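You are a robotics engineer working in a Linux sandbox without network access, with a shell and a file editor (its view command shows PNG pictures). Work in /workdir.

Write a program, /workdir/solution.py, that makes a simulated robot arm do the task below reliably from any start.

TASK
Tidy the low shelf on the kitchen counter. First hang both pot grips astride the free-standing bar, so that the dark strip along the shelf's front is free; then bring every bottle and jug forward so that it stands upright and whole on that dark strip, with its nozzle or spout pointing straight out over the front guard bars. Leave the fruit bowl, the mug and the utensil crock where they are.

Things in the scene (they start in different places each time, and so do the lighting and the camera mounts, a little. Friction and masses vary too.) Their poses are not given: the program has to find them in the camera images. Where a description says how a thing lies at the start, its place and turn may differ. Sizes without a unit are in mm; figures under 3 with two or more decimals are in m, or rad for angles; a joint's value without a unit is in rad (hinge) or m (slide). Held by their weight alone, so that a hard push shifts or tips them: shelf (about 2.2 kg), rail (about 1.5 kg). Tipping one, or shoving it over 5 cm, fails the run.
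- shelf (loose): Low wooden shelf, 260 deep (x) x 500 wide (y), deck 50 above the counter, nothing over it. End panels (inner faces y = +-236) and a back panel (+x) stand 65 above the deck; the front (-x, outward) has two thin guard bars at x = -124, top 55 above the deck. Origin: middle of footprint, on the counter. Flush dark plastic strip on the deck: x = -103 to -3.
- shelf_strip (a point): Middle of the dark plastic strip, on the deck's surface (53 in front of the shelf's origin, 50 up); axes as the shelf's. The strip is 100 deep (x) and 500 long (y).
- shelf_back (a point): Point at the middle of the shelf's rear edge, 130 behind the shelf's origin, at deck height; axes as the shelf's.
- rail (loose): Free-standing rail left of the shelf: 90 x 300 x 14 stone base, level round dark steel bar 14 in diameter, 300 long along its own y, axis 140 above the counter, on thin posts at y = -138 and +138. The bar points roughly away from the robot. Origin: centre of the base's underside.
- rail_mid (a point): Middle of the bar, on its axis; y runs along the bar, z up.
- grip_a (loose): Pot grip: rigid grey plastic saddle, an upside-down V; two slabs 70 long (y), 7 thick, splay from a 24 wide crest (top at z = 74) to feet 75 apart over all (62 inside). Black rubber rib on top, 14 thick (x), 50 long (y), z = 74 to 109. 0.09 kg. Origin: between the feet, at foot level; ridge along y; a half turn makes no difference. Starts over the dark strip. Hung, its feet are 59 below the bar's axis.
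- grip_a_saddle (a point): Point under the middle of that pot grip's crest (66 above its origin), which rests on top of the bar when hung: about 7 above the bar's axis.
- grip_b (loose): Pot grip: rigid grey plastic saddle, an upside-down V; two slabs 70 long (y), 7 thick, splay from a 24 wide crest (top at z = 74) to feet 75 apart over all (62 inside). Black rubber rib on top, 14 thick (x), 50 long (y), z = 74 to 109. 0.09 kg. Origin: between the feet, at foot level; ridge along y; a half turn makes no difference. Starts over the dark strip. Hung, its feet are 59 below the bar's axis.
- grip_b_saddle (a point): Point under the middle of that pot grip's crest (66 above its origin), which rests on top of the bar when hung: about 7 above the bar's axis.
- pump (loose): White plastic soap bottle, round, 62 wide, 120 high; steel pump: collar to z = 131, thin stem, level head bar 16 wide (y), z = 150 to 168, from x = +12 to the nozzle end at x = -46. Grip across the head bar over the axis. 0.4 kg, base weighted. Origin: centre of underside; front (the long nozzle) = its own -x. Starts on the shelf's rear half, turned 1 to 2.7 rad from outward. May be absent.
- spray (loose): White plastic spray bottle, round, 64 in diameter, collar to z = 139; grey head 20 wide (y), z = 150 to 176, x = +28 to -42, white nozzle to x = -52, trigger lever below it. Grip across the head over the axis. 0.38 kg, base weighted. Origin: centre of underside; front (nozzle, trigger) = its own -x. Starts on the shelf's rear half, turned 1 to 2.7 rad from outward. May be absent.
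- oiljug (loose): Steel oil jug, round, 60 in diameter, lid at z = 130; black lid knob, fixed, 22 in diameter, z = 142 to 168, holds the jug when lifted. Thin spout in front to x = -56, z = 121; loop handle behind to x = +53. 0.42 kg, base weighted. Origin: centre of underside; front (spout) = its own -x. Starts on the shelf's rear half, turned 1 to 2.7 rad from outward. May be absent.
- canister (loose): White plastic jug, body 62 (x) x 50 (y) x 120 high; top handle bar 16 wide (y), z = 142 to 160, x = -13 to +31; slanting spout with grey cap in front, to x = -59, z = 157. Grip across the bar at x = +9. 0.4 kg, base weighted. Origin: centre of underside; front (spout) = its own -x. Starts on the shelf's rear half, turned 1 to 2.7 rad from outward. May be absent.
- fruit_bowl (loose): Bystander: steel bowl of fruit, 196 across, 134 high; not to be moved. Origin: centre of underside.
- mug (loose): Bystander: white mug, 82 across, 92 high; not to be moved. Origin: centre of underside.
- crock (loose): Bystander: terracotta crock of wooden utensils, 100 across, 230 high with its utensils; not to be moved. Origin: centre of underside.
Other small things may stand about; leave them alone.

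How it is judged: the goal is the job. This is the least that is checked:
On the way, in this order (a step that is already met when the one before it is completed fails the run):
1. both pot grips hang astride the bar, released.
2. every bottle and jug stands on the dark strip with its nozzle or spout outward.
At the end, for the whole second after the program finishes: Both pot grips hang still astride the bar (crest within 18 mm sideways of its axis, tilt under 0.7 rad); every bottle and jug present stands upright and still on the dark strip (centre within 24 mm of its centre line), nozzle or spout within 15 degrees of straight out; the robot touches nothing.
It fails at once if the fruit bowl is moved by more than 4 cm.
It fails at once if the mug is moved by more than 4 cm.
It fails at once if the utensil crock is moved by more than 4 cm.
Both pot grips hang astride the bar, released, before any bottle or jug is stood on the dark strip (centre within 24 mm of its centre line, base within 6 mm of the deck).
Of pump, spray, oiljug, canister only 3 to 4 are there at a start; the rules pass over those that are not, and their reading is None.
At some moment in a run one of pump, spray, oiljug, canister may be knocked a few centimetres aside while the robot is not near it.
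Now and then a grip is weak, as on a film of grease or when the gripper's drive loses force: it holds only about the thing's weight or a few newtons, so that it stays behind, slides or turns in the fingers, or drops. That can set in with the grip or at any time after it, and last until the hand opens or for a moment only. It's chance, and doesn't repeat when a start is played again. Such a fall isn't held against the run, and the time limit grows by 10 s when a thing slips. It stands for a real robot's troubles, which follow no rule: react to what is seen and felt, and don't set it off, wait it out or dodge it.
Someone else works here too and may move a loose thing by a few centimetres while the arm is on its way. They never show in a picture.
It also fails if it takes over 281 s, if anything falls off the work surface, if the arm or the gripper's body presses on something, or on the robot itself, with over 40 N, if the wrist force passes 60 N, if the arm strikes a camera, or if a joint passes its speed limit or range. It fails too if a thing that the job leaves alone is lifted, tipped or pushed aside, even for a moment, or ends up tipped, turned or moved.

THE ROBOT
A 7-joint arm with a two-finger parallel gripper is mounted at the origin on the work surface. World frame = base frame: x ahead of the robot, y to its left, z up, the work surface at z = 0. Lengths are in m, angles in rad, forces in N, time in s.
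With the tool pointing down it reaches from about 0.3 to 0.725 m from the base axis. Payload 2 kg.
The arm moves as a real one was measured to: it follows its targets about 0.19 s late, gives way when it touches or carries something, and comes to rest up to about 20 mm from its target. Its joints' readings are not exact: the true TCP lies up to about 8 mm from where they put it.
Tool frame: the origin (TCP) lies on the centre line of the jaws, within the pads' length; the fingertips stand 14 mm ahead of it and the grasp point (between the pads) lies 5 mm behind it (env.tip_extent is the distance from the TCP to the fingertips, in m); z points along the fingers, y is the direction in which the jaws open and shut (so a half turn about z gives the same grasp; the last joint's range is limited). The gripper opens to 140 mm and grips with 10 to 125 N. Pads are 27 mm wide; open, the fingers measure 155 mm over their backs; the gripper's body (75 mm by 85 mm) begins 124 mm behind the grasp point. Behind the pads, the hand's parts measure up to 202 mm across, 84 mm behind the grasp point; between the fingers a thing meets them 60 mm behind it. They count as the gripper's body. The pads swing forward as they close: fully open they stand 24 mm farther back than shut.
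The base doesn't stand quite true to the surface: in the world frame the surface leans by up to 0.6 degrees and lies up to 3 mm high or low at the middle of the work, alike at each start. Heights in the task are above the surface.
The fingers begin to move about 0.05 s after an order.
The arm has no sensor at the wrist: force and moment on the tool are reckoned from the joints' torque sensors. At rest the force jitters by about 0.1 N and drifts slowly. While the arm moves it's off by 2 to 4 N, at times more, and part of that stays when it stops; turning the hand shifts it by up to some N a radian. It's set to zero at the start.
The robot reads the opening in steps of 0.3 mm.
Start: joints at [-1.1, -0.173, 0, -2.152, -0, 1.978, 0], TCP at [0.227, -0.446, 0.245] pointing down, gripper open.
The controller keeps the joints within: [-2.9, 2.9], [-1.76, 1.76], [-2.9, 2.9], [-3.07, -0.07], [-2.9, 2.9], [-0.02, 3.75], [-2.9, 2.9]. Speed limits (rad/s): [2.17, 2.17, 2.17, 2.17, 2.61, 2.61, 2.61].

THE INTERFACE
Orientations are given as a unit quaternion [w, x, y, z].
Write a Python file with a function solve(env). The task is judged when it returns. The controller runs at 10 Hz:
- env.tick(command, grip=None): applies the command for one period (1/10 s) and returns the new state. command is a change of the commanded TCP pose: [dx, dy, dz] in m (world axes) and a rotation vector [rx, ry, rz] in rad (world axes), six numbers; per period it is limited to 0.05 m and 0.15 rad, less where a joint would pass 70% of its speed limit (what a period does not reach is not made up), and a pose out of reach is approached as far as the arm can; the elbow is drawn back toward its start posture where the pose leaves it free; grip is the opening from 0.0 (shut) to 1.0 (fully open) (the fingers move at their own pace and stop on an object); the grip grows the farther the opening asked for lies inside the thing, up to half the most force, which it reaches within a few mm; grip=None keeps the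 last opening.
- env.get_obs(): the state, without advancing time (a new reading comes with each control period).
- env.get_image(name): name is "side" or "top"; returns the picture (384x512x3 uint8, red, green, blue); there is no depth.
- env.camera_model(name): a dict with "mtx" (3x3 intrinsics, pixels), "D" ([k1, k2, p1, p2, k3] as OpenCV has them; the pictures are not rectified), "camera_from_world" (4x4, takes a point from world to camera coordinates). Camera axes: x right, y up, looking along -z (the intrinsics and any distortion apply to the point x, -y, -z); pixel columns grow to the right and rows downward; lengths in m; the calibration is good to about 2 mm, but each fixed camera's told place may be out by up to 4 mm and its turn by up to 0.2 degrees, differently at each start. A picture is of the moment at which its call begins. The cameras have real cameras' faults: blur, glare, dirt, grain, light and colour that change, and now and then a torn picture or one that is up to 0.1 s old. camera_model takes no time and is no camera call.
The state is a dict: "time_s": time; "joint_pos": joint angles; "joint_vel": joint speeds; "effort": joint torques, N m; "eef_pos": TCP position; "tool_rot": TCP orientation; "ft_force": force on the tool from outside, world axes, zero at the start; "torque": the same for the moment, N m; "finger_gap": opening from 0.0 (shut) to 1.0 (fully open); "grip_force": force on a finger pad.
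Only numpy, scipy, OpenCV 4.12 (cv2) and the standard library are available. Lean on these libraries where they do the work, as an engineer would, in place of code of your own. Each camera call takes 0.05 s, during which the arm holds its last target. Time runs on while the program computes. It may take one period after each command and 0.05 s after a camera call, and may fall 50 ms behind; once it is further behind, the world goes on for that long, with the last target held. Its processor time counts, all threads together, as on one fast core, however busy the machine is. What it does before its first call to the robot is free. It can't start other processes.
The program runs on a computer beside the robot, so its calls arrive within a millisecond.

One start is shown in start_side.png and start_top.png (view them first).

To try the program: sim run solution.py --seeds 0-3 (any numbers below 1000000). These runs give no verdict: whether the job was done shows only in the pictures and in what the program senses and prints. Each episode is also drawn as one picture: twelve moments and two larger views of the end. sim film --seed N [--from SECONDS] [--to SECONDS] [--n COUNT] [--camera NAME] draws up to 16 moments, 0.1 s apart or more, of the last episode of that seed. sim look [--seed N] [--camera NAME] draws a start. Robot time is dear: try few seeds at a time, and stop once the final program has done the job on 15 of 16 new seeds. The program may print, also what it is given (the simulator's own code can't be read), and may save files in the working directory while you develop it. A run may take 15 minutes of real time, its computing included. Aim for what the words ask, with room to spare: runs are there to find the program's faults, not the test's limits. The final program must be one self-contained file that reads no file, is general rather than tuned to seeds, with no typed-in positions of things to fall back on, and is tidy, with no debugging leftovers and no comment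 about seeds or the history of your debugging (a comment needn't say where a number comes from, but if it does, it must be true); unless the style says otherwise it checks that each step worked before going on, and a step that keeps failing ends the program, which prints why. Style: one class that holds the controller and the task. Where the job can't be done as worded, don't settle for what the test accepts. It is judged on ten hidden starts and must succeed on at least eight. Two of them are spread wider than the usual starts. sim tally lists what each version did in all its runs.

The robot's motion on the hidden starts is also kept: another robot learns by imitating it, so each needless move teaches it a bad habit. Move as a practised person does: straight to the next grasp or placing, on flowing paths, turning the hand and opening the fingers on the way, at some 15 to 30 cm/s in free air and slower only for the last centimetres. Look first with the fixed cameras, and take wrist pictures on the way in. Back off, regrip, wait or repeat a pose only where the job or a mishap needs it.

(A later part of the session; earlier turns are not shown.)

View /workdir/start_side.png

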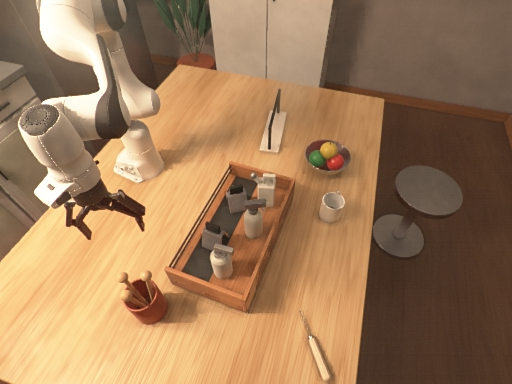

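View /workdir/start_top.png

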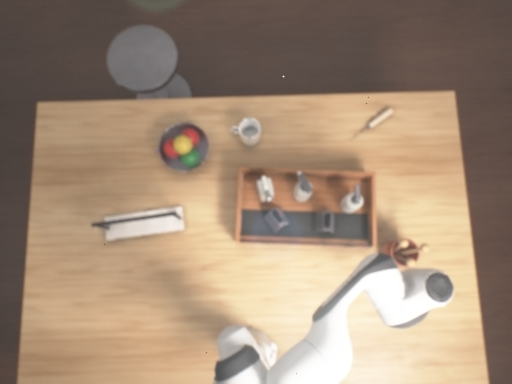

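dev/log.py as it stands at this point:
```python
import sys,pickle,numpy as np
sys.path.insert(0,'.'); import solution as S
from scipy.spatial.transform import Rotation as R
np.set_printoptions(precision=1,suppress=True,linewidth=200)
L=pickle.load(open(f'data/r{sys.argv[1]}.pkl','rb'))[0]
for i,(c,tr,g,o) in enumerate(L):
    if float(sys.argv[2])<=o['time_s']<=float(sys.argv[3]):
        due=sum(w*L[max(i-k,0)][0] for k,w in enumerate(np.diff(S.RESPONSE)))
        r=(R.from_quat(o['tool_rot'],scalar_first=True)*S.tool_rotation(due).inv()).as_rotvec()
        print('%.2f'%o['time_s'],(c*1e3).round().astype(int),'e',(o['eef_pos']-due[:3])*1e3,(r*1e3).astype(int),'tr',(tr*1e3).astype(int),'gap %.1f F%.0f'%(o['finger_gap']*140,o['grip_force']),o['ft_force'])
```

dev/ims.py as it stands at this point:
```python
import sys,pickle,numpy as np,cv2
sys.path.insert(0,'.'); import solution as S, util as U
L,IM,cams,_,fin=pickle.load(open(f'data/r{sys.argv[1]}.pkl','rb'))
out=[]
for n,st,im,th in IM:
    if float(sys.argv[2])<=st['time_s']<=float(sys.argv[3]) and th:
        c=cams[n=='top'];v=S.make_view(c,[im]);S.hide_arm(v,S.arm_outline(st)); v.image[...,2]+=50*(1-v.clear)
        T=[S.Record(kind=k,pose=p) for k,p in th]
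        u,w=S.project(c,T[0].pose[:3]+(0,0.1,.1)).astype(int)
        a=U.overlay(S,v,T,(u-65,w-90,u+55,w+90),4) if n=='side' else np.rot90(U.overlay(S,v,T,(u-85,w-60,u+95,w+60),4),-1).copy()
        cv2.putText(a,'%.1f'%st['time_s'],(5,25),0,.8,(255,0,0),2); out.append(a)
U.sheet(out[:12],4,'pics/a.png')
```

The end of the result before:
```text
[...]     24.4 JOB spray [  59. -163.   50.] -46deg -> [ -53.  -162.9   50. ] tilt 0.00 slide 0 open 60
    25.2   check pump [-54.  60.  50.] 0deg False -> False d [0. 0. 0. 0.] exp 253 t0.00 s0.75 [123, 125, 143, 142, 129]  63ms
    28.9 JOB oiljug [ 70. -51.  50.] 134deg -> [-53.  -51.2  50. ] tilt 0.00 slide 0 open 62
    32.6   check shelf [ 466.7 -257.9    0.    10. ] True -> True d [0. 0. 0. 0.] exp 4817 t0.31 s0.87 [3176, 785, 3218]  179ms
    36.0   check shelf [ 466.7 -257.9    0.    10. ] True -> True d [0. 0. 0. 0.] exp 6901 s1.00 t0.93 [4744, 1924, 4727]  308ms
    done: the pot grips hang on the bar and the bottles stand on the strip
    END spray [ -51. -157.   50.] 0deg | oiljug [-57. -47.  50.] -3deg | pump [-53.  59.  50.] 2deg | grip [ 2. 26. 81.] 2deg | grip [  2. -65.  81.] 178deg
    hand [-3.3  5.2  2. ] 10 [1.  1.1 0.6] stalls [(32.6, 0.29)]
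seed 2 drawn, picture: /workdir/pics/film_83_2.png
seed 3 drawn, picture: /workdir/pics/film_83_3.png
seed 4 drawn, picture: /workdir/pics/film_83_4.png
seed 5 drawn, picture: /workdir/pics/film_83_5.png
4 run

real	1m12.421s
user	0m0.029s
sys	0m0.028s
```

```bash
cd /workdir; python3 dev/log.py 4 30.0 35.2; python3 dev/ims.py 3 41 52; python3 - <<'E'
import pickle,numpy as np
for s in(2,3,4,5):
    L=pickle.load(open(f'/workdir/data/r{s}.pkl','rb'))[0];q=np.array([l[3]['joint_pos'] for l in L]);print(q.min(0).round(2),q.max(0).round(2))
E
```

View /workdir/pics/a.png

```text
30.13 [ 571  -37  265 -212    0] e [ 2.6  8.3 -1.3] [ 5 -3 -5] tr [  0   1   5   3  13 -16] gap 56.0 F0 [ 5.  -0.8  0.2]
30.28 [ 584  -16  257 -223    0] e [ 4.9 13.5  0.6] [  9 -10  -4] tr [  1   1   2  -8   9 -11] gap 56.0 F0 [ 4.9 -0.4 -1. ]
30.38 [ 593   -1  244 -231    0] e [-0.1  9.4  1.2] [10 -8  0] tr [  3  -1   0 -17   4 -11] gap 56.0 F0 [ 4.8 -1.7 -0.3]
30.48 [ 598    6  230 -235    0] e [-4.8  6.1  1. ] [3 0 3] tr [  2  -2  -1 -18   3 -12] gap 56.0 F0 [ 4.4 -0.5  2.1]
30.58 [ 600    8  219 -236    0] e [-6.1  4.8 -1.3] [-1  3  5] tr [  2  -2  -1 -15   0 -12] gap 56.0 F0 [5.6 0.6 0.6]
30.68 [ 600    8  213 -236    0] e [-5.4  4.1 -4.6] [0 7 6] tr [  2  -2  -1 -13  -3 -13] gap 56.0 F0 [ 6.  -0.2 -0.7]
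30.78 [ 600    8  210 -236    0] e [-3.2  3.  -6.8] [ 2 10  6] tr [  2  -2   0 -13  -5 -14] gap 56.0 F0 [ 4.6 -0.5 -0.4]
30.88 [ 600    8  208 -236    0] e [-1.3  1.2 -6.6] [ 3 10  4] tr [  2  -2   2 -14  -7 -14] gap 56.0 F0 [ 4.8 -1.2 -2.2]
30.98 [ 600    8  207 -236    0] e [-0.3 -0.5 -3.9] [3 9 1] tr [  1  -2   3 -15  -8 -13] gap 56.0 F0 [ 2.6 -1.9 -0.2]
31.08 [ 600    8  207 -236    0] e [ 0.5 -1.  -1.7] [3 6 1] tr [  0  -1   2 -15  -7 -12] gap 46.2 F0 [ 3.9 -1.3 -1. ]
31.18 [ 600    8  207 -236    0] e [ 0.7 -0.4 -0.8] [2 6 2] tr [  0   0   1 -15  -7 -12] gap 21.1 F4 [ 3.3 -2.5  1.2]
31.28 [ 600    8  207 -236    0] e [ 0.7 -0.1 -0.1] [0 5 3] tr [  0  -1   1 -15  -7 -13] gap 13.8 F62 [ 5.  -2.6 -1.9]
31.38 [ 600    8  208 -236    0] e [ 0.8 -0.4 -0.1] [-1  5  3] tr [  0  -1   7 -13  -5 -13] gap 13.8 F63 [ 3.7 -2.4  1. ]
31.48 [ 600    8  212 -236    0] e [ 0.9 -0.5 -0.5] [-1  4  3] tr [  0  -1  12 -12  -1 -13] gap 13.8 F62 [ 4.3 -2.  -2.3]
31.58 [ 599    9  218 -218    0] e [ 0.9 -0.3 -2. ] [-2  4  3] tr [ 0 -1 16 -8  0 -2] gap 13.8 F62 [ 4.  -2.5 -5.2]
31.68 [ 596    9  222 -154    0] e [ 1.3 -0.4 -4.2] [-3  3 -2] tr [-2 -3 17 -6 -2  8] gap 13.8 F62 [ 5.3 -1.8 -6.6]
31.78 [592   9 223 -46   0] e [ 1.7 -1.  -4.4] [-4  1 -1] tr [-3 -4 18 -5 -6 15] gap 13.8 F62 [ 4.9 -0.9 -6.9]
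31.88 [587   9 223  80   0] e [ 2.9 -2.5 -1.9] [-6 -1  7] tr [ -2  -3  17  -4 -14  14] gap 13.8 F62 [ 4.5 -1.8 -3.5]
31.98 [582   9 223 207   0] e [ 5.6 -4.   1.7] [-8 -7 11] tr [ -1  -2  15   0 -20   9] gap 13.8 F62 [ 6.9 -0.6 -3.6]
32.08 [577   9 223 334   0] e [ 5.9 -4.7  3.2] [-9 -8  8] tr [ -3   0  13   6 -17   5] gap 13.8 F62 [ 5.4 -2.  -5.6]
32.18 [572   9 223 460   0] e [ 3.8 -3.7  2.2] [-5 -2  2] tr [ -4   0  12  13 -16   5] gap 13.8 F62 [ 7.1 -0.7 -5.3]
32.28 [567   9 223 587   0] e [ 0.8 -1.7  0.1] [1 5 0] tr [ -3   1  12  16 -19   6] gap 13.8 F62 [ 7.9 -0.6 -5.3]
32.38 [562   9 223 714   0] e [-1.5 -0.4 -1.5] [ 6 12 -1] tr [ -2   0  13  13 -23   7] gap 13.8 F62 [ 7.  -1.7 -5.6]
32.48 [558  10 223 840   0] e [-2.  -0.5 -1.8] [ 8 13 -1] tr [ -1   0  14   9 -27   8] gap 13.8 F62 [ 8.4 -0.1 -5.5]
32.58 [553  10 223 967   0] e [-1.2 -1.6 -1.1] [ 6 11  0] tr [  0   0  14   6 -28   8] gap 13.8 F62 [10.3  0.2 -6.1]
32.68 [ 548   10  223 1094    0] e [-0.4 -2.3 -0.1] [ 4  8 -1] tr [  0   0  13   7 -28   8] gap 13.8 F62 [ 9.5  0.6 -3.9]
32.78 [ 543   10  223 1220    0] e [-0.2 -2.4  0.5] [ 2  7 -1] tr [ -1   1  13   8 -27   8] gap 13.8 F62 [ 9.1  1.  -5.2]
32.88 [ 538   10  223 1347    0] e [-0.6 -1.9  0.4] [2 8 0] tr [ -1   1  13  10 -28   8] gap 13.8 F62 [10.   0.8 -4. ]
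32.98 [ 533   10  223 1473    0] e [-1.1 -1.1 -0. ] [ 3 10  0] tr [ -1   1  13  10 -29   8] gap 13.8 F62 [ 9.   2.2 -5.6]
33.08 [ 528   10  223 1600    0] e [-1.4 -0.7 -0.6] [ 4 11  0] tr [  0   2  13   9 -30   8] gap 13.8 F62 [ 8.4  1.9 -4.1]
33.18 [ 523   10  223 1727    0] e [-1.4 -0.8 -0.9] [ 3 11  0] tr [  0   2  13   8 -31   9] gap 13.8 F62 [ 9.9  3.2 -4. ]
33.28 [ 518   11  223 1853    0] e [-1.3 -0.8 -0.9] [ 3 11  0] tr [  0   3  13   7 -32   9] gap 13.8 F62 [ 8.8  5.2 -5. ]
33.38 [ 513   11  223 1980    0] e [-1.2 -0.3 -0.6] [ 2 11  0] tr [  0   2  13   6 -33  10] gap 13.8 F62 [11.7  3.8 -5.9]
33.53 [ 508   11  223 2107    0] e [-3.6  0.4 -0.3] [ 1 11 44] tr [  0   1  13   5 -34  10] gap 13.8 F62 [ 9.7  5.1 -3.5]
33.68 [ 503   11  223 2233    0] e [-4.5  0.3 -0.1] [ 1 11 55] tr [  0   0  13   4 -35   9] gap 13.8 F62 [10.   4.3 -4.1]
33.78 [ 498   11  223 2360    0] e [-2.9 -0.3 -0.2] [ 1 11 21] tr [  0   0  12   0 -36  13] gap 13.8 F62 [10.7  6.2 -2.5]
33.88 [ 493   11  223 2487    0] e [-1.7 -0.9 -0.6] [ 2 11  8] tr [  1  -1  12  -3 -36  11] gap 13.8 F62 [ 8.7  6.5 -4.7]
33.98 [ 488   11  223 2613    0] e [-1.  -1.  -0.9] [ 3 12  1] tr [  1  -1  12  -8 -37  11] gap 13.8 F62 [ 8.   6.4 -4.2]
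34.08 [ 484   11  223 2722    0] e [-0.9 -0.2 -1. ] [ 3 12 -2] tr [  1  -1  13 -12 -38  12] gap 13.8 F62 [ 7.3  7.3 -4.9]
34.18 [ 482   12  222 2785    0] e [-1.1  0.8 -0.8] [ 3 12 -5] tr [  1  -2  13 -12 -39  14] gap 13.8 F62 [ 6.9  6.8 -5.2]
34.28 [ 481   12  220 2803    0] e [-1.5  1.2 -0.3] [  1  11 -10] tr [  1  -2  13 -11 -40  16] gap 13.8 F62 [ 6.2  8.2 -4.3]
34.38 [ 481   12  216 2803    0] e [-2.   1.   0.3] [  0   9 -15] tr [  2  -3  11 -10 -38  19] gap 13.8 F62 [ 6.8  7.5 -4.3]
34.48 [ 481   12  212 2803    0] e [-2.2  0.5  0.5] [  0   7 -15] tr [  3  -3  10 -10 -36  22] gap 13.8 F62 [ 5.9  7.2 -4.3]
34.58 [ 481   12  208 2803    0] e [-2.4  0.   0.2] [ 1  6 -9] tr [  4  -2   9 -10 -34  23] gap 13.8 F62 [ 6.5  6.9 -4.8]
34.68 [ 481   12  206 2803    0] e [-3.4 -0.2 -0. ] [ 1  5 -4] tr [  4  -2   9 -10 -33  21] gap 13.8 F62 [ 6.2  7.8 -3.9]
34.78 [ 481   12  205 2803    0] e [-4.2 -0.1 -0.2] [ 1  6 -3] tr [  5  -2   9 -10 -33  19] gap 13.8 F62 [ 6.7  7.9 -5.9]
34.88 [ 481   12  205 2803    0] e [-4.1  0.1  0.5] [ 0  5 -2] tr [  6  -2   9 -10 -34  19] gap 13.8 F62 [ 5.9  7.3 -4.5]
34.98 [ 481   12  207 2803    0] e [-3.4  0.1  1.5] [ 0  4 -2] tr [  5  -2   5 -10 -28  19] gap 23.9 F0 [ 6.3  7.2 -0.2]
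35.08 [ 481   12  207 2803    0] e [-1.9  0.2  1.7] [ 0  0 -2] tr [  5  -2   3 -10 -25  19] gap 48.7 F0 [6.7 7.5 0.5]
35.18 [ 481   12  209 2803    0] e [-1.9  0.1  0.9] [ 0  0 -2] tr [  3  -2   5 -11 -15  19] gap 56.0 F0 [6.3 7.5 0.7]
[-1.1  -0.81 -0.14 -2.53 -0.    1.73 -2.05] [ 0.36  0.29  0.47 -1.64  0.13  2.2   2.4 ]
[-1.1  -0.79 -0.32 -2.52 -0.06  1.7  -2.78] [ 0.52  0.39  0.51 -1.52  0.15  2.22  2.72]
[-1.1  -0.78 -0.13 -2.51 -0.14  1.61 -2.78] [ 0.33  0.42  0.43 -1.28  0.05  2.22  2.78]
[-1.1  -0.79 -0.49 -2.51 -0.14  1.68 -0.81] [ 0.49  0.43  0.71 -1.45  0.2   2.23  2.37]
```

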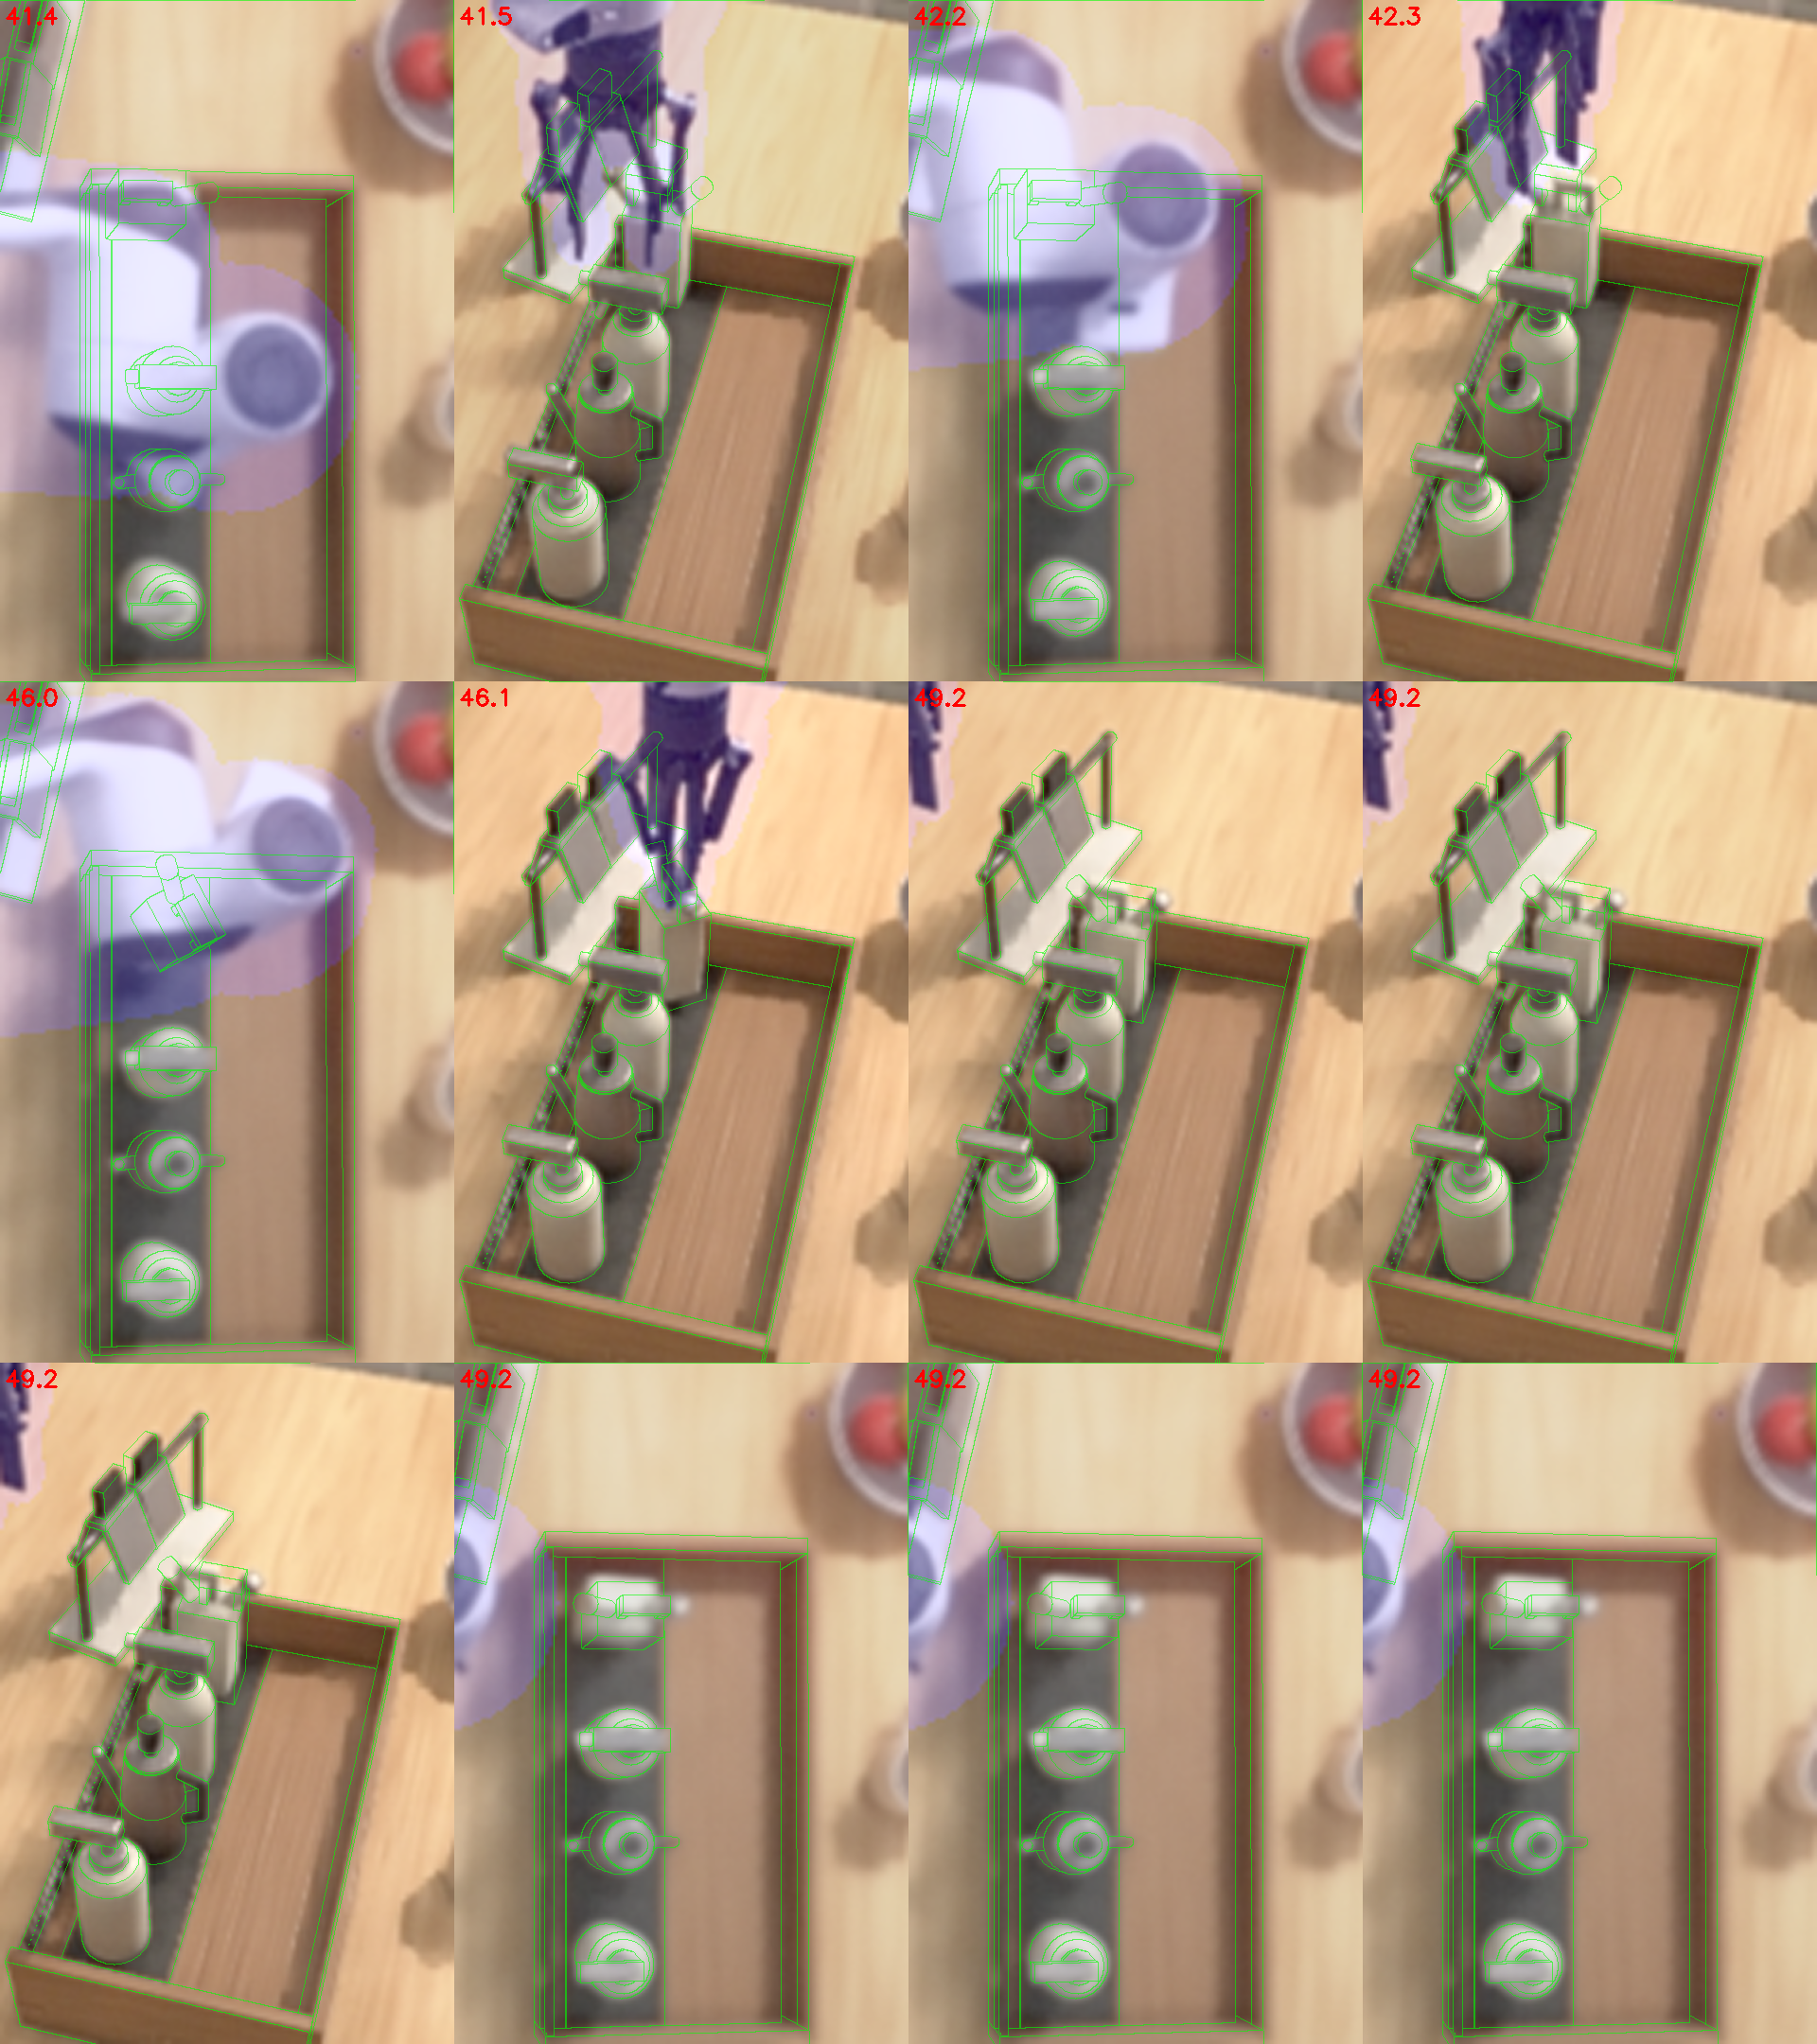

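```bash
cd /workdir; python3 dev/log.py 2 10.0 12.5;echo; python3 dev/log.py 3 11.2 13.2; python3 - <<'E'
import pickle,numpy as np
np.set_printoptions(precision=1,suppress=True)
for s in(2,3,5):
    for t,m in pickle.load(open(f'/workdir/data/r{s}.pkl','rb'))[3]:
        if t<19: print(s,round(t,1),*m)
E
```

```text
10.06 [  486    17   314 -1988     0] e [3.6 3.7 3. ] [ 3 -1  3] tr [ -5   3   6   6 -10 -20] gap 11.3 F61 [-1.7 -2.7 -0.8]
10.16 [  479    44   314 -1975     0] e [4.9 5.9 5.5] [ 1 -6  4] tr [ -6   2   4   6 -11 -20] gap 11.3 F61 [-0.6 -1.1  0.2]
10.26 [  471    70   314 -1962     0] e [4.5 7.1 5.3] [ 0 -8  6] tr [ -7   0   2   7  -8 -21] gap 11.3 F61 [-1.6 -1.9 -1.7]
10.36 [  464    96   314 -1949     0] e [2.2 6.7 2.9] [ 0 -4  6] tr [ -8   0   2   8  -5 -22] gap 11.3 F61 [-1.2 -3.5 -1.2]
10.46 [  457   123   314 -1936     0] e [-0.1  5.1  0.2] [0 0 5] tr [ -9  -1   3   8  -4 -22] gap 11.3 F61 [-2.5 -1.6 -1.4]
10.56 [  450   149   314 -1923     0] e [-1.2  3.4 -1.1] [0 2 4] tr [ -8  -1   5   8  -4 -22] gap 11.3 F61 [-2.2 -2.9 -1.1]
10.66 [  443   175   314 -1910     0] e [-1.3  2.4 -0.7] [0 0 3] tr [ -8  -1   5   8  -5 -22] gap 11.3 F61 [ 0.  -1.  -0.3]
10.81 [  435   202   314 -1897     0] e [-5.4 13.2 -0. ] [-2 -2  8] tr [ -8  -1   5   8  -4 -22] gap 11.3 F61 [-0.2 -1.9 -1.5]
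10.96 [  428   228   311 -1884     0] e [-8.8 14.1 -0.8] [-5 -2  9] tr [ -4  -2   3  11  -7 -22] gap 11.3 F61 [ 0.1 -2.6  0.1]
11.06 [  422   252   301 -1872     0] e [-8.2  2.5 -0.7] [-7 -1  3] tr [  0   0   1  16 -11 -22] gap 11.3 F61 [-0.2 -2.5 -1.6]
11.16 [  417   269   284 -1863     0] e [-7.4 -4.8  0.7] [-7 -2  0] tr [  2   1   0  19 -12 -21] gap 11.3 F61 [ 0.1 -3.3 -0. ]
11.26 [  414   278   265 -1859     0] e [-4.7 -4.1  2.3] [-2 -8  0] tr [  2   4   0  21 -11 -20] gap 11.3 F61 [ 0.8 -1.4  0.4]
11.36 [  414   281   245 -1858     0] e [-3.1  0.2  1.8] [ 5 -7  0] tr [  2   3  -1  19  -8 -20] gap 11.3 F61 [-2.3 -0.1  0.3]
11.46 [  414   281   225 -1858     0] e [-3.4  3.7 -0.8] [12  1  0] tr [  1   1  -1  15  -7 -21] gap 11.3 F61 [-1.9 -0.1  0.4]
11.56 [  414   281   208 -1858     0] e [-4.   4.4 -3.9] [15 11 -1] tr [  1   0   0   9 -12 -20] gap 11.3 F61 [-1.9 -0.6 -2. ]
11.66 [  414   281   196 -1858     0] e [-3.5  1.9 -5.9] [11 15 -2] tr [  2  -2   1   2 -19 -18] gap 11.3 F61 [-0.3 -2.7 -1.2]
11.76 [  414   281   190 -1858     0] e [-2.6 -1.7 -6.2] [ 5 15 -3] tr [  3  -1   2   0 -24 -16] gap 11.3 F61 [ 0.8 -2.1 -0.8]
11.86 [  414   281   187 -1858     0] e [-2.2 -3.8 -5. ] [ 0 12 -2] tr [  3   0   3   0 -26 -15] gap 11.3 F61 [-1.6 -1.  -2.7]
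11.96 [  414   281   185 -1858     0] e [-3.5 -3.2 -2.9] [-1 12 -2] tr [  3   0   3   0 -26 -14] gap 11.3 F61 [-0.9 -2.1 -0.2]
12.06 [  414   281   184 -1858     0] e [-4.  -1.7 -0.4] [-2  7  0] tr [  4   0   2   1 -27 -14] gap 11.3 F61 [-0.5 -2.9 -1. ]
12.16 [  414   281   184 -1858     0] e [-4.  -0.7  1.3] [-2  4  0] tr [  5   0   1   1 -26 -15] gap 11.3 F61 [-1.6 -1.6 -1.4]
12.26 [  414   281   186 -1858     0] e [-3.5 -0.7  1.8] [-1  2  0] tr [  5   0   0   2 -23 -15] gap 21.1 F0 [-1.2 -2.2 -1.6]
12.36 [  414   281   186 -1858     0] e [-2.  -1.5  1.7] [0 0 0] tr [  5   0   0   1 -22 -15] gap 46.2 F0 [ 0.4 -1.9  0.6]
12.46 [  414   281   190 -1858     0] e [-1.2 -2.7  0.9] [ 0  0 -1] tr [  3   0   3   1 -14 -12] gap 53.9 F0 [-0.7 -2.6  0.1]

11.26 [  377   331   323 -1791     0] e [-10.5  11.1  -4.6] [5 0 2] tr [  5   3   0  23  -9 -20] gap 11.3 F61 [-1.  -0.8 -3.6]
11.36 [  374   340   303 -1789     0] e [-5.9  4.6 -3.7] [13  4 -1] tr [  3   2   0  17  -9 -20] gap 11.3 F61 [-0.9 -2.  -0.9]
11.46 [  373   342   284 -1788     0] e [-2.3  2.  -1.6] [18  7 -3] tr [  2   1   0  13 -10 -20] gap 11.3 F61 [ 0.7 -1.7 -2.2]
11.56 [  373   342   264 -1788     0] e [-1.4  1.4 -1.5] [16 10 -3] tr [  1   0   0  10 -12 -12] gap 11.3 F61 [ 0.2 -1.4 -2.3]
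11.66 [  373   342   245 -1788     0] e [-1.9  1.6 -2.8] [11 13  0] tr [  1   0   0  10 -14 -10] gap 11.3 F61 [-0.1 -2.3 -3.3]
11.76 [  373   342   225 -1788     0] e [-2.7  1.6 -4.1] [ 8 14  4] tr [  1   0   0  10 -16 -14] gap 11.3 F61 [ 0.3 -2.6 -2. ]
11.86 [  373   342   208 -1788     0] e [-2.8  0.4 -4.3] [ 6 12  3] tr [  3   0   1   6 -21 -21] gap 11.3 F61 [ 0.2 -0.7 -3.5]
11.96 [  373   342   196 -1788     0] e [-2.2 -1.6 -3.7] [3 9 0] tr [  4  -1   2   1 -25 -19] gap 11.3 F61 [ 1.  -2.  -2.7]
12.06 [  373   342   190 -1788     0] e [-1.9 -3.4 -3. ] [-1  6 -3] tr [  4   0   2   0 -27 -16] gap 11.3 F62 [-2.2 -2.9 -0.5]
12.16 [  373   342   187 -1788     0] e [-5.9 -3.  -2.4] [-4 14 -4] tr [  4   0   2   0 -28 -13] gap 11.3 F62 [-1.7 -1.5 -2.5]
12.26 [  373   342   185 -1788     0] e [-8.  -1.7 -1.5] [-7 15 -2] tr [  7   0   1   0 -33 -12] gap 11.3 F62 [-2.1 -2.7 -0.3]
12.36 [  373   342   184 -1788     0] e [-8.8 -0.8 -0.2] [-7 14 -1] tr [  8   0   1   1 -34 -12] gap 11.3 F62 [-4.1 -2.  -0.1]
12.46 [  373   342   184 -1788     0] e [-8.5 -0.7  1.5] [-7 12  0] tr [ 10   0   1   2 -34 -13] gap 11.3 F62 [-4.  -2.  -0.2]
12.56 [  373   342   184 -1788     0] e [-6.7 -1.1  2.5] [-5  9 -1] tr [ 10   0   0   3 -34 -13] gap 11.3 F62 [-3.4 -0.3 -0.6]
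12.66 [  373   342   184 -1788     0] e [-4.8 -1.5  2.6] [-3  6 -1] tr [ 10   0   0   2 -33 -13] gap 11.3 F62 [-3.5 -2.1 -0.5]
12.76 [  373   342   184 -1788     0] e [-3.8 -1.7  2.5] [-2  5 -1] tr [ 10   0   0   2 -33 -12] gap 11.3 F62 [-4.4 -2.3  0.4]
12.86 [  373   342   184 -1788     0] e [-3.7 -1.7  2.5] [-2  5 -1] tr [ 10   0   0   2 -33 -12] gap 11.3 F62 [-4.6 -1.9  0.8]
12.96 [  373   342   184 -1788     0] e [-2.7 -1.7  2.3] [-3  2  0] tr [ 10   0  -1   1 -32 -12] gap 21.1 F0 [-0.5 -2.  -2.5]
13.06 [  373   342   184 -1788     0] e [ 1.7 -2.2  1.2] [-3 -6  1] tr [ 10   0  -2   2 -30 -13] gap 46.2 F0 [-0.4 -0.8 -1.9]
13.16 [  373   342   186 -1788     0] e [ 3.8 -3.  -0.7] [-2 -6  0] tr [  6   0   0   0 -18 -12] gap 53.9 F0 [-0.  -1.7 -2.1]
2 6.5   check grip [-41. -37.  50.] 159deg True -> True d [0. 0. 0. 0.] exp 272 t1.00 s1.00 [266]  16ms
2 6.5   check grip [-33. 112.  50.] 152deg True -> True d [0. 0. 0. 0.] exp 195 t1.00 s1.00 [193]  10ms
2 6.5   check canister [  31. -139.   50.] 102deg True -> True d [0. 0. 0. 0.] exp 825 t1.00 s1.00 [778]  8ms
2 6.6   check spray [47. 47. 50.] -11deg True -> True d [0. 0. 0. 0.] exp 559 t1.00 s1.00 [521]  10ms
2 6.6   check pump [ 61. -47.  50.] -130deg True -> True d [0. 0. 0. 0.] exp 590 t1.00 s1.00 [541]  8ms
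2 6.6   check oiljug [ 49. 185.  50.] -17deg True -> True d [0. 0. 0. 0.] exp 291 t1.00 s1.00 [267]  8ms
2 7.3   check grip [-41. -37.  50.] 159deg True -> True d [0. 0. 0. 0.] exp 147 t0.00 s1.00 [142]  4ms
2 7.3   check grip [-33. 112.  50.] 152deg True -> True d [0. 0. 0. 0.] exp 195 t1.00 s1.00 [183]  14ms
2 7.3   check canister [  31. -139.   50.] 102deg True -> True d [0. 0. 0. 0.] exp 604 t0.00 s1.00 [644]  8ms
2 7.3   check spray [47. 47. 50.] -11deg True -> True d [0. 0. 0. 0.] exp 559 t1.00 s1.00 [477]  16ms
2 7.4   check pump [ 61. -47.  50.] -130deg True -> True d [0. 0. 0. 0.] exp 585 t0.97 s1.00 [566]  10ms
2 7.4   check oiljug [ 49. 185.  50.] -17deg True -> True d [0. 0. 0. 0.] exp 291 t1.00 s1.00 [230]  12ms
2 10.8   check rail [ 403.9  247.     0.  -286.8] True -> True d [0. 0. 0. 0.] exp 1202 t0.01 s0.97 [1117]  6ms
2 13.2   check grip [-33. 112.  50.] 152deg True -> True d [0. 0. 0. 0.] exp 195 t1.00 s1.00 [183]  15ms
2 13.2   check grip [-11.  32.  81.] -176deg False -> True d [-7.9  1.   0.  74.3] exp 106 t0.00 s0.76 [483]  7ms
2 13.2   check canister [  31. -139.   50.] 102deg True -> True d [0. 0. 0. 0.] exp 825 t1.00 s1.00 [765]  12ms
2 13.4   check spray [47. 47. 50.] -11deg True -> True d [0. 0. 0. 0.] exp 559 t1.00 s1.00 [581]  13ms
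2 13.4   check pump [ 61. -47.  50.] -130deg True -> True d [0. 0. 0. 0.] exp 590 t1.00 s1.00 [576]  7ms
2 13.4   check oiljug [ 49. 185.  50.] -17deg True -> True d [0. 0. 0. 0.] exp 291 t1.00 s1.00 [281]  12ms
2 13.6   check grip [-33. 112.  50.] 152deg True -> True d [0. 0. 0. 0.] exp 195 t1.00 s1.00 [189]  20ms
2 13.6   check grip [-11.  32.  81.] -176deg True -> True d [0. 0. 0. 0.] exp 0 t0.00 s0.37 []  0ms
2 13.6   check canister [  31. -139.   50.] 102deg True -> True d [0. 0. 0. 0.] exp 825 t1.00 s1.00 [760]  12ms
2 13.8   check spray [47. 47. 50.] -11deg True -> True d [0. 0. 0. 0.] exp 559 t1.00 s1.00 [582]  11ms
2 13.8   check pump [ 61. -47.  50.] -130deg True -> True d [0. 0. 0. 0.] exp 590 t1.00 s1.00 [579]  8ms
2 13.8   check oiljug [ 49. 185.  50.] -17deg True -> True d [0. 0. 0. 0.] exp 291 t1.00 s1.00 [269]  8ms
2 16.3   check rail [ 397.9  263.4    0.  -271.6] True -> False d [-6.  16.4  0.  15.2] exp 872 t0.24 s0.79 [180, 113, 471, 310, 521]  75ms
2 16.8   check rail [ 397.9  263.4    0.  -271.6] False -> True d [0. 0. 0. 0.] exp 1048 t0.12 s0.97 [678, 220, 799]  44ms
3 5.9   check grip [ -34. -160.   50.] 158deg True -> True d [0. 0. 0. 0.] exp 445 t1.00 s1.00 [457]  16ms
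3 5.9   check grip [-51.  90.  50.] 137deg True -> True d [0. 0. 0. 0.] exp 215 t1.00 s1.00 [220]  8ms
3 5.9   check spray [68. 41. 50.] -15deg True -> True d [0. 0. 0. 0.] exp 519 t1.00 s1.00 [526]  8ms
3 6.0   check oiljug [  2. -45.  50.] -35deg True -> True d [0. 0. 0. 0.] exp 394 t1.00 s1.00 [394]  5ms
3 6.0   check pump [  73. -172.   50.] 110deg True -> True d [0. 0. 0. 0.] exp 349 t1.00 s1.00 [335]  8ms
3 6.0   check canister [ 42. 154.  50.] 17deg True -> True d [0. 0. 0. 0.] exp 363 t1.00 s1.00 [354]  8ms
3 6.7   check grip [ -34. -160.   50.] 158deg True -> True d [0. 0. 0. 0.] exp 336 t0.01 s1.00 [354]  8ms
3 6.7   check grip [-51.  90.  50.] 137deg True -> True d [0. 0. 0. 0.] exp 215 t1.00 s1.00 [217]  8ms
3 6.7   check spray [68. 41. 50.] -15deg True -> True d [0. 0. 0. 0.] exp 519 t1.00 s1.00 [512]  8ms
3 6.7   check oiljug [  2. -45.  50.] -35deg True -> True d [0. 0. 0. 0.] exp 394 t1.00 s1.00 [354]  8ms
3 6.8   check pump [  73. -172.   50.] 110deg True -> True d [0. 0. 0. 0.] exp 349 t1.00 s1.00 [301]  6ms
3 6.8   check canister [ 42. 154.  50.] 17deg True -> True d [0. 0. 0. 0.] exp 363 t1.00 s1.00 [376]  8ms
3 11.1   check rail [ 365.8  307.8    0.  -217.3] True -> True d [0. 0. 0. 0.] exp 1747 t0.18 s1.00 [1678]  8ms
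3 13.9   check grip [-51.  90.  50.] 137deg True -> True d [0. 0. 0. 0.] exp 215 t1.00 s1.00 [213]  8ms
3 13.9   check grip [-11.  36.  81.] 177deg False -> False d [ -6.5   5.2   0.  -56.4] exp 219 t0.06 s0.99 [263]  8ms
3 13.9   check spray [68. 41. 50.] -15deg True -> True d [0. 0. 0. 0.] exp 519 t1.00 s1.00 [514]  8ms
3 13.9   check oiljug [  2. -45.  50.] -35deg True -> True d [0. 0. 0. 0.] exp 394 t1.00 s1.00 [389]  8ms
3 14.1   check pump [  73. -172.   50.] 110deg True -> True d [0. 0. 0. 0.] exp 349 t1.00 s1.00 [350]  7ms
3 14.1   check canister [ 42. 154.  50.] 17deg True -> True d [0. 0. 0. 0.] exp 363 t1.00 s1.00 [360]  8ms
3 14.6   check grip [-51.  90.  50.] 137deg True -> True d [0. 0. 0. 0.] exp 215 t1.00 s1.00 [216]  11ms
3 14.6   check grip [-11.  36.  81.] 177deg False -> False d [0. 0. 0. 0.] exp 0 t0.00 s0.16 []  4ms
3 14.6   check spray [68. 41. 50.] -15deg True -> True d [0. 0. 0. 0.] exp 519 t1.00 s1.00 [531]  8ms
3 14.6   check oiljug [  2. -45.  50.] -35deg True -> True d [0. 0. 0. 0.] exp 394 t1.00 s1.00 [377]  8ms
3 14.6   check pump [  73. -172.   50.] 110deg True -> True d [0. 0. 0. 0.] exp 349 t1.00 s1.00 [355]  8ms
3 14.8   check canister [ 42. 154.  50.] 17deg True -> True d [0. 0. 0. 0.] exp 363 t1.00 s1.00 [387]  8ms
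3 17.4   check rail [ 359.5  327.4    0.  -212.3] True -> False d [-6.3 19.6  0.   5.1] exp 1344 t0.21 s0.87 [116, 105, 564, 232, 588]  74ms
3 17.9   check rail [ 359.5  327.4    0.  -212.3] False -> True d [0. 0. 0. 0.] exp 1492 t0.22 s1.00 [1096]  4ms
5 4.8   check grip [ -36. -110.   50.] 38deg True -> True d [0. 0. 0. 0.] exp 247 t0.27 s1.00 [248]  4ms
5 4.8   check grip [ -4. 158.  50.] 167deg True -> True d [0. 0. 0. 0.] exp 276 t1.00 s1.00 [259]  12ms
5 4.8   check spray [  59. -163.   50.] -46deg True -> True d [0. 0. 0. 0.] exp 691 t1.00 s1.00 [684]  8ms
5 4.8   check oiljug [ 70. -51.  50.] 134deg True -> True d [0. 0. 0. 0.] exp 446 t1.00 s1.00 [444]  8ms
5 4.9   check pump [-20.  57.  50.] -26deg True -> True d [0. 0. 0. 0.] exp 545 t1.00 s1.00 [521]  8ms
5 10.1   check rail [408.  428.6   0.  123. ] True -> True d [0. 0. 0. 0.] exp 441 t0.31 s1.00 [678]  4ms
5 13.0   check grip [ -4. 158.  50.] 167deg True -> True d [0. 0. 0. 0.] exp 276 t1.00 s1.00 [268]  16ms
5 13.0   check grip [ 5. 32. 81.] -0deg False -> False d [0. 0. 0. 0.] exp 0 t0.12 s0.13 []  0ms
5 13.0   check spray [  59. -163.   50.] -46deg True -> True d [0. 0. 0. 0.] exp 691 t1.00 s1.00 [660]  8ms
5 13.0   check oiljug [ 70. -51.  50.] 134deg True -> True d [0. 0. 0. 0.] exp 446 t1.00 s1.00 [402]  12ms
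5 13.2   check pump [-20.  57.  50.] -26deg True -> True d [0. 0. 0. 0.] exp 545 t1.00 s1.00 [613]  6ms
5 13.8   check grip [ -4. 158.  50.] 167deg True -> True d [0. 0. 0. 0.] exp 276 t1.00 s1.00 [262]  12ms
5 13.8   check grip [ 3. 26. 81.] -0deg False -> False d [-1.3 -6.5  0.  -1.9] exp 96 t1.00 s0.44 [240]  4ms
5 13.8   check spray [  59. -163.   50.] -46deg True -> True d [0. 0. 0. 0.] exp 691 t1.00 s1.00 [500]  8ms
5 13.8   check oiljug [ 70. -51.  50.] 134deg True -> True d [0. 0. 0. 0.] exp 446 t1.00 s1.00 [369]  8ms
5 13.9   check pump [-20.  57.  50.] -26deg True -> True d [0. 0. 0. 0.] exp 545 t1.00 s1.00 [532]  8ms
5 17.2   check rail [408.  428.6   0.  123. ] True -> False d [0. 0. 0. 0.] exp 341 t0.47 s0.90 [66, -43, -43]  29ms
```

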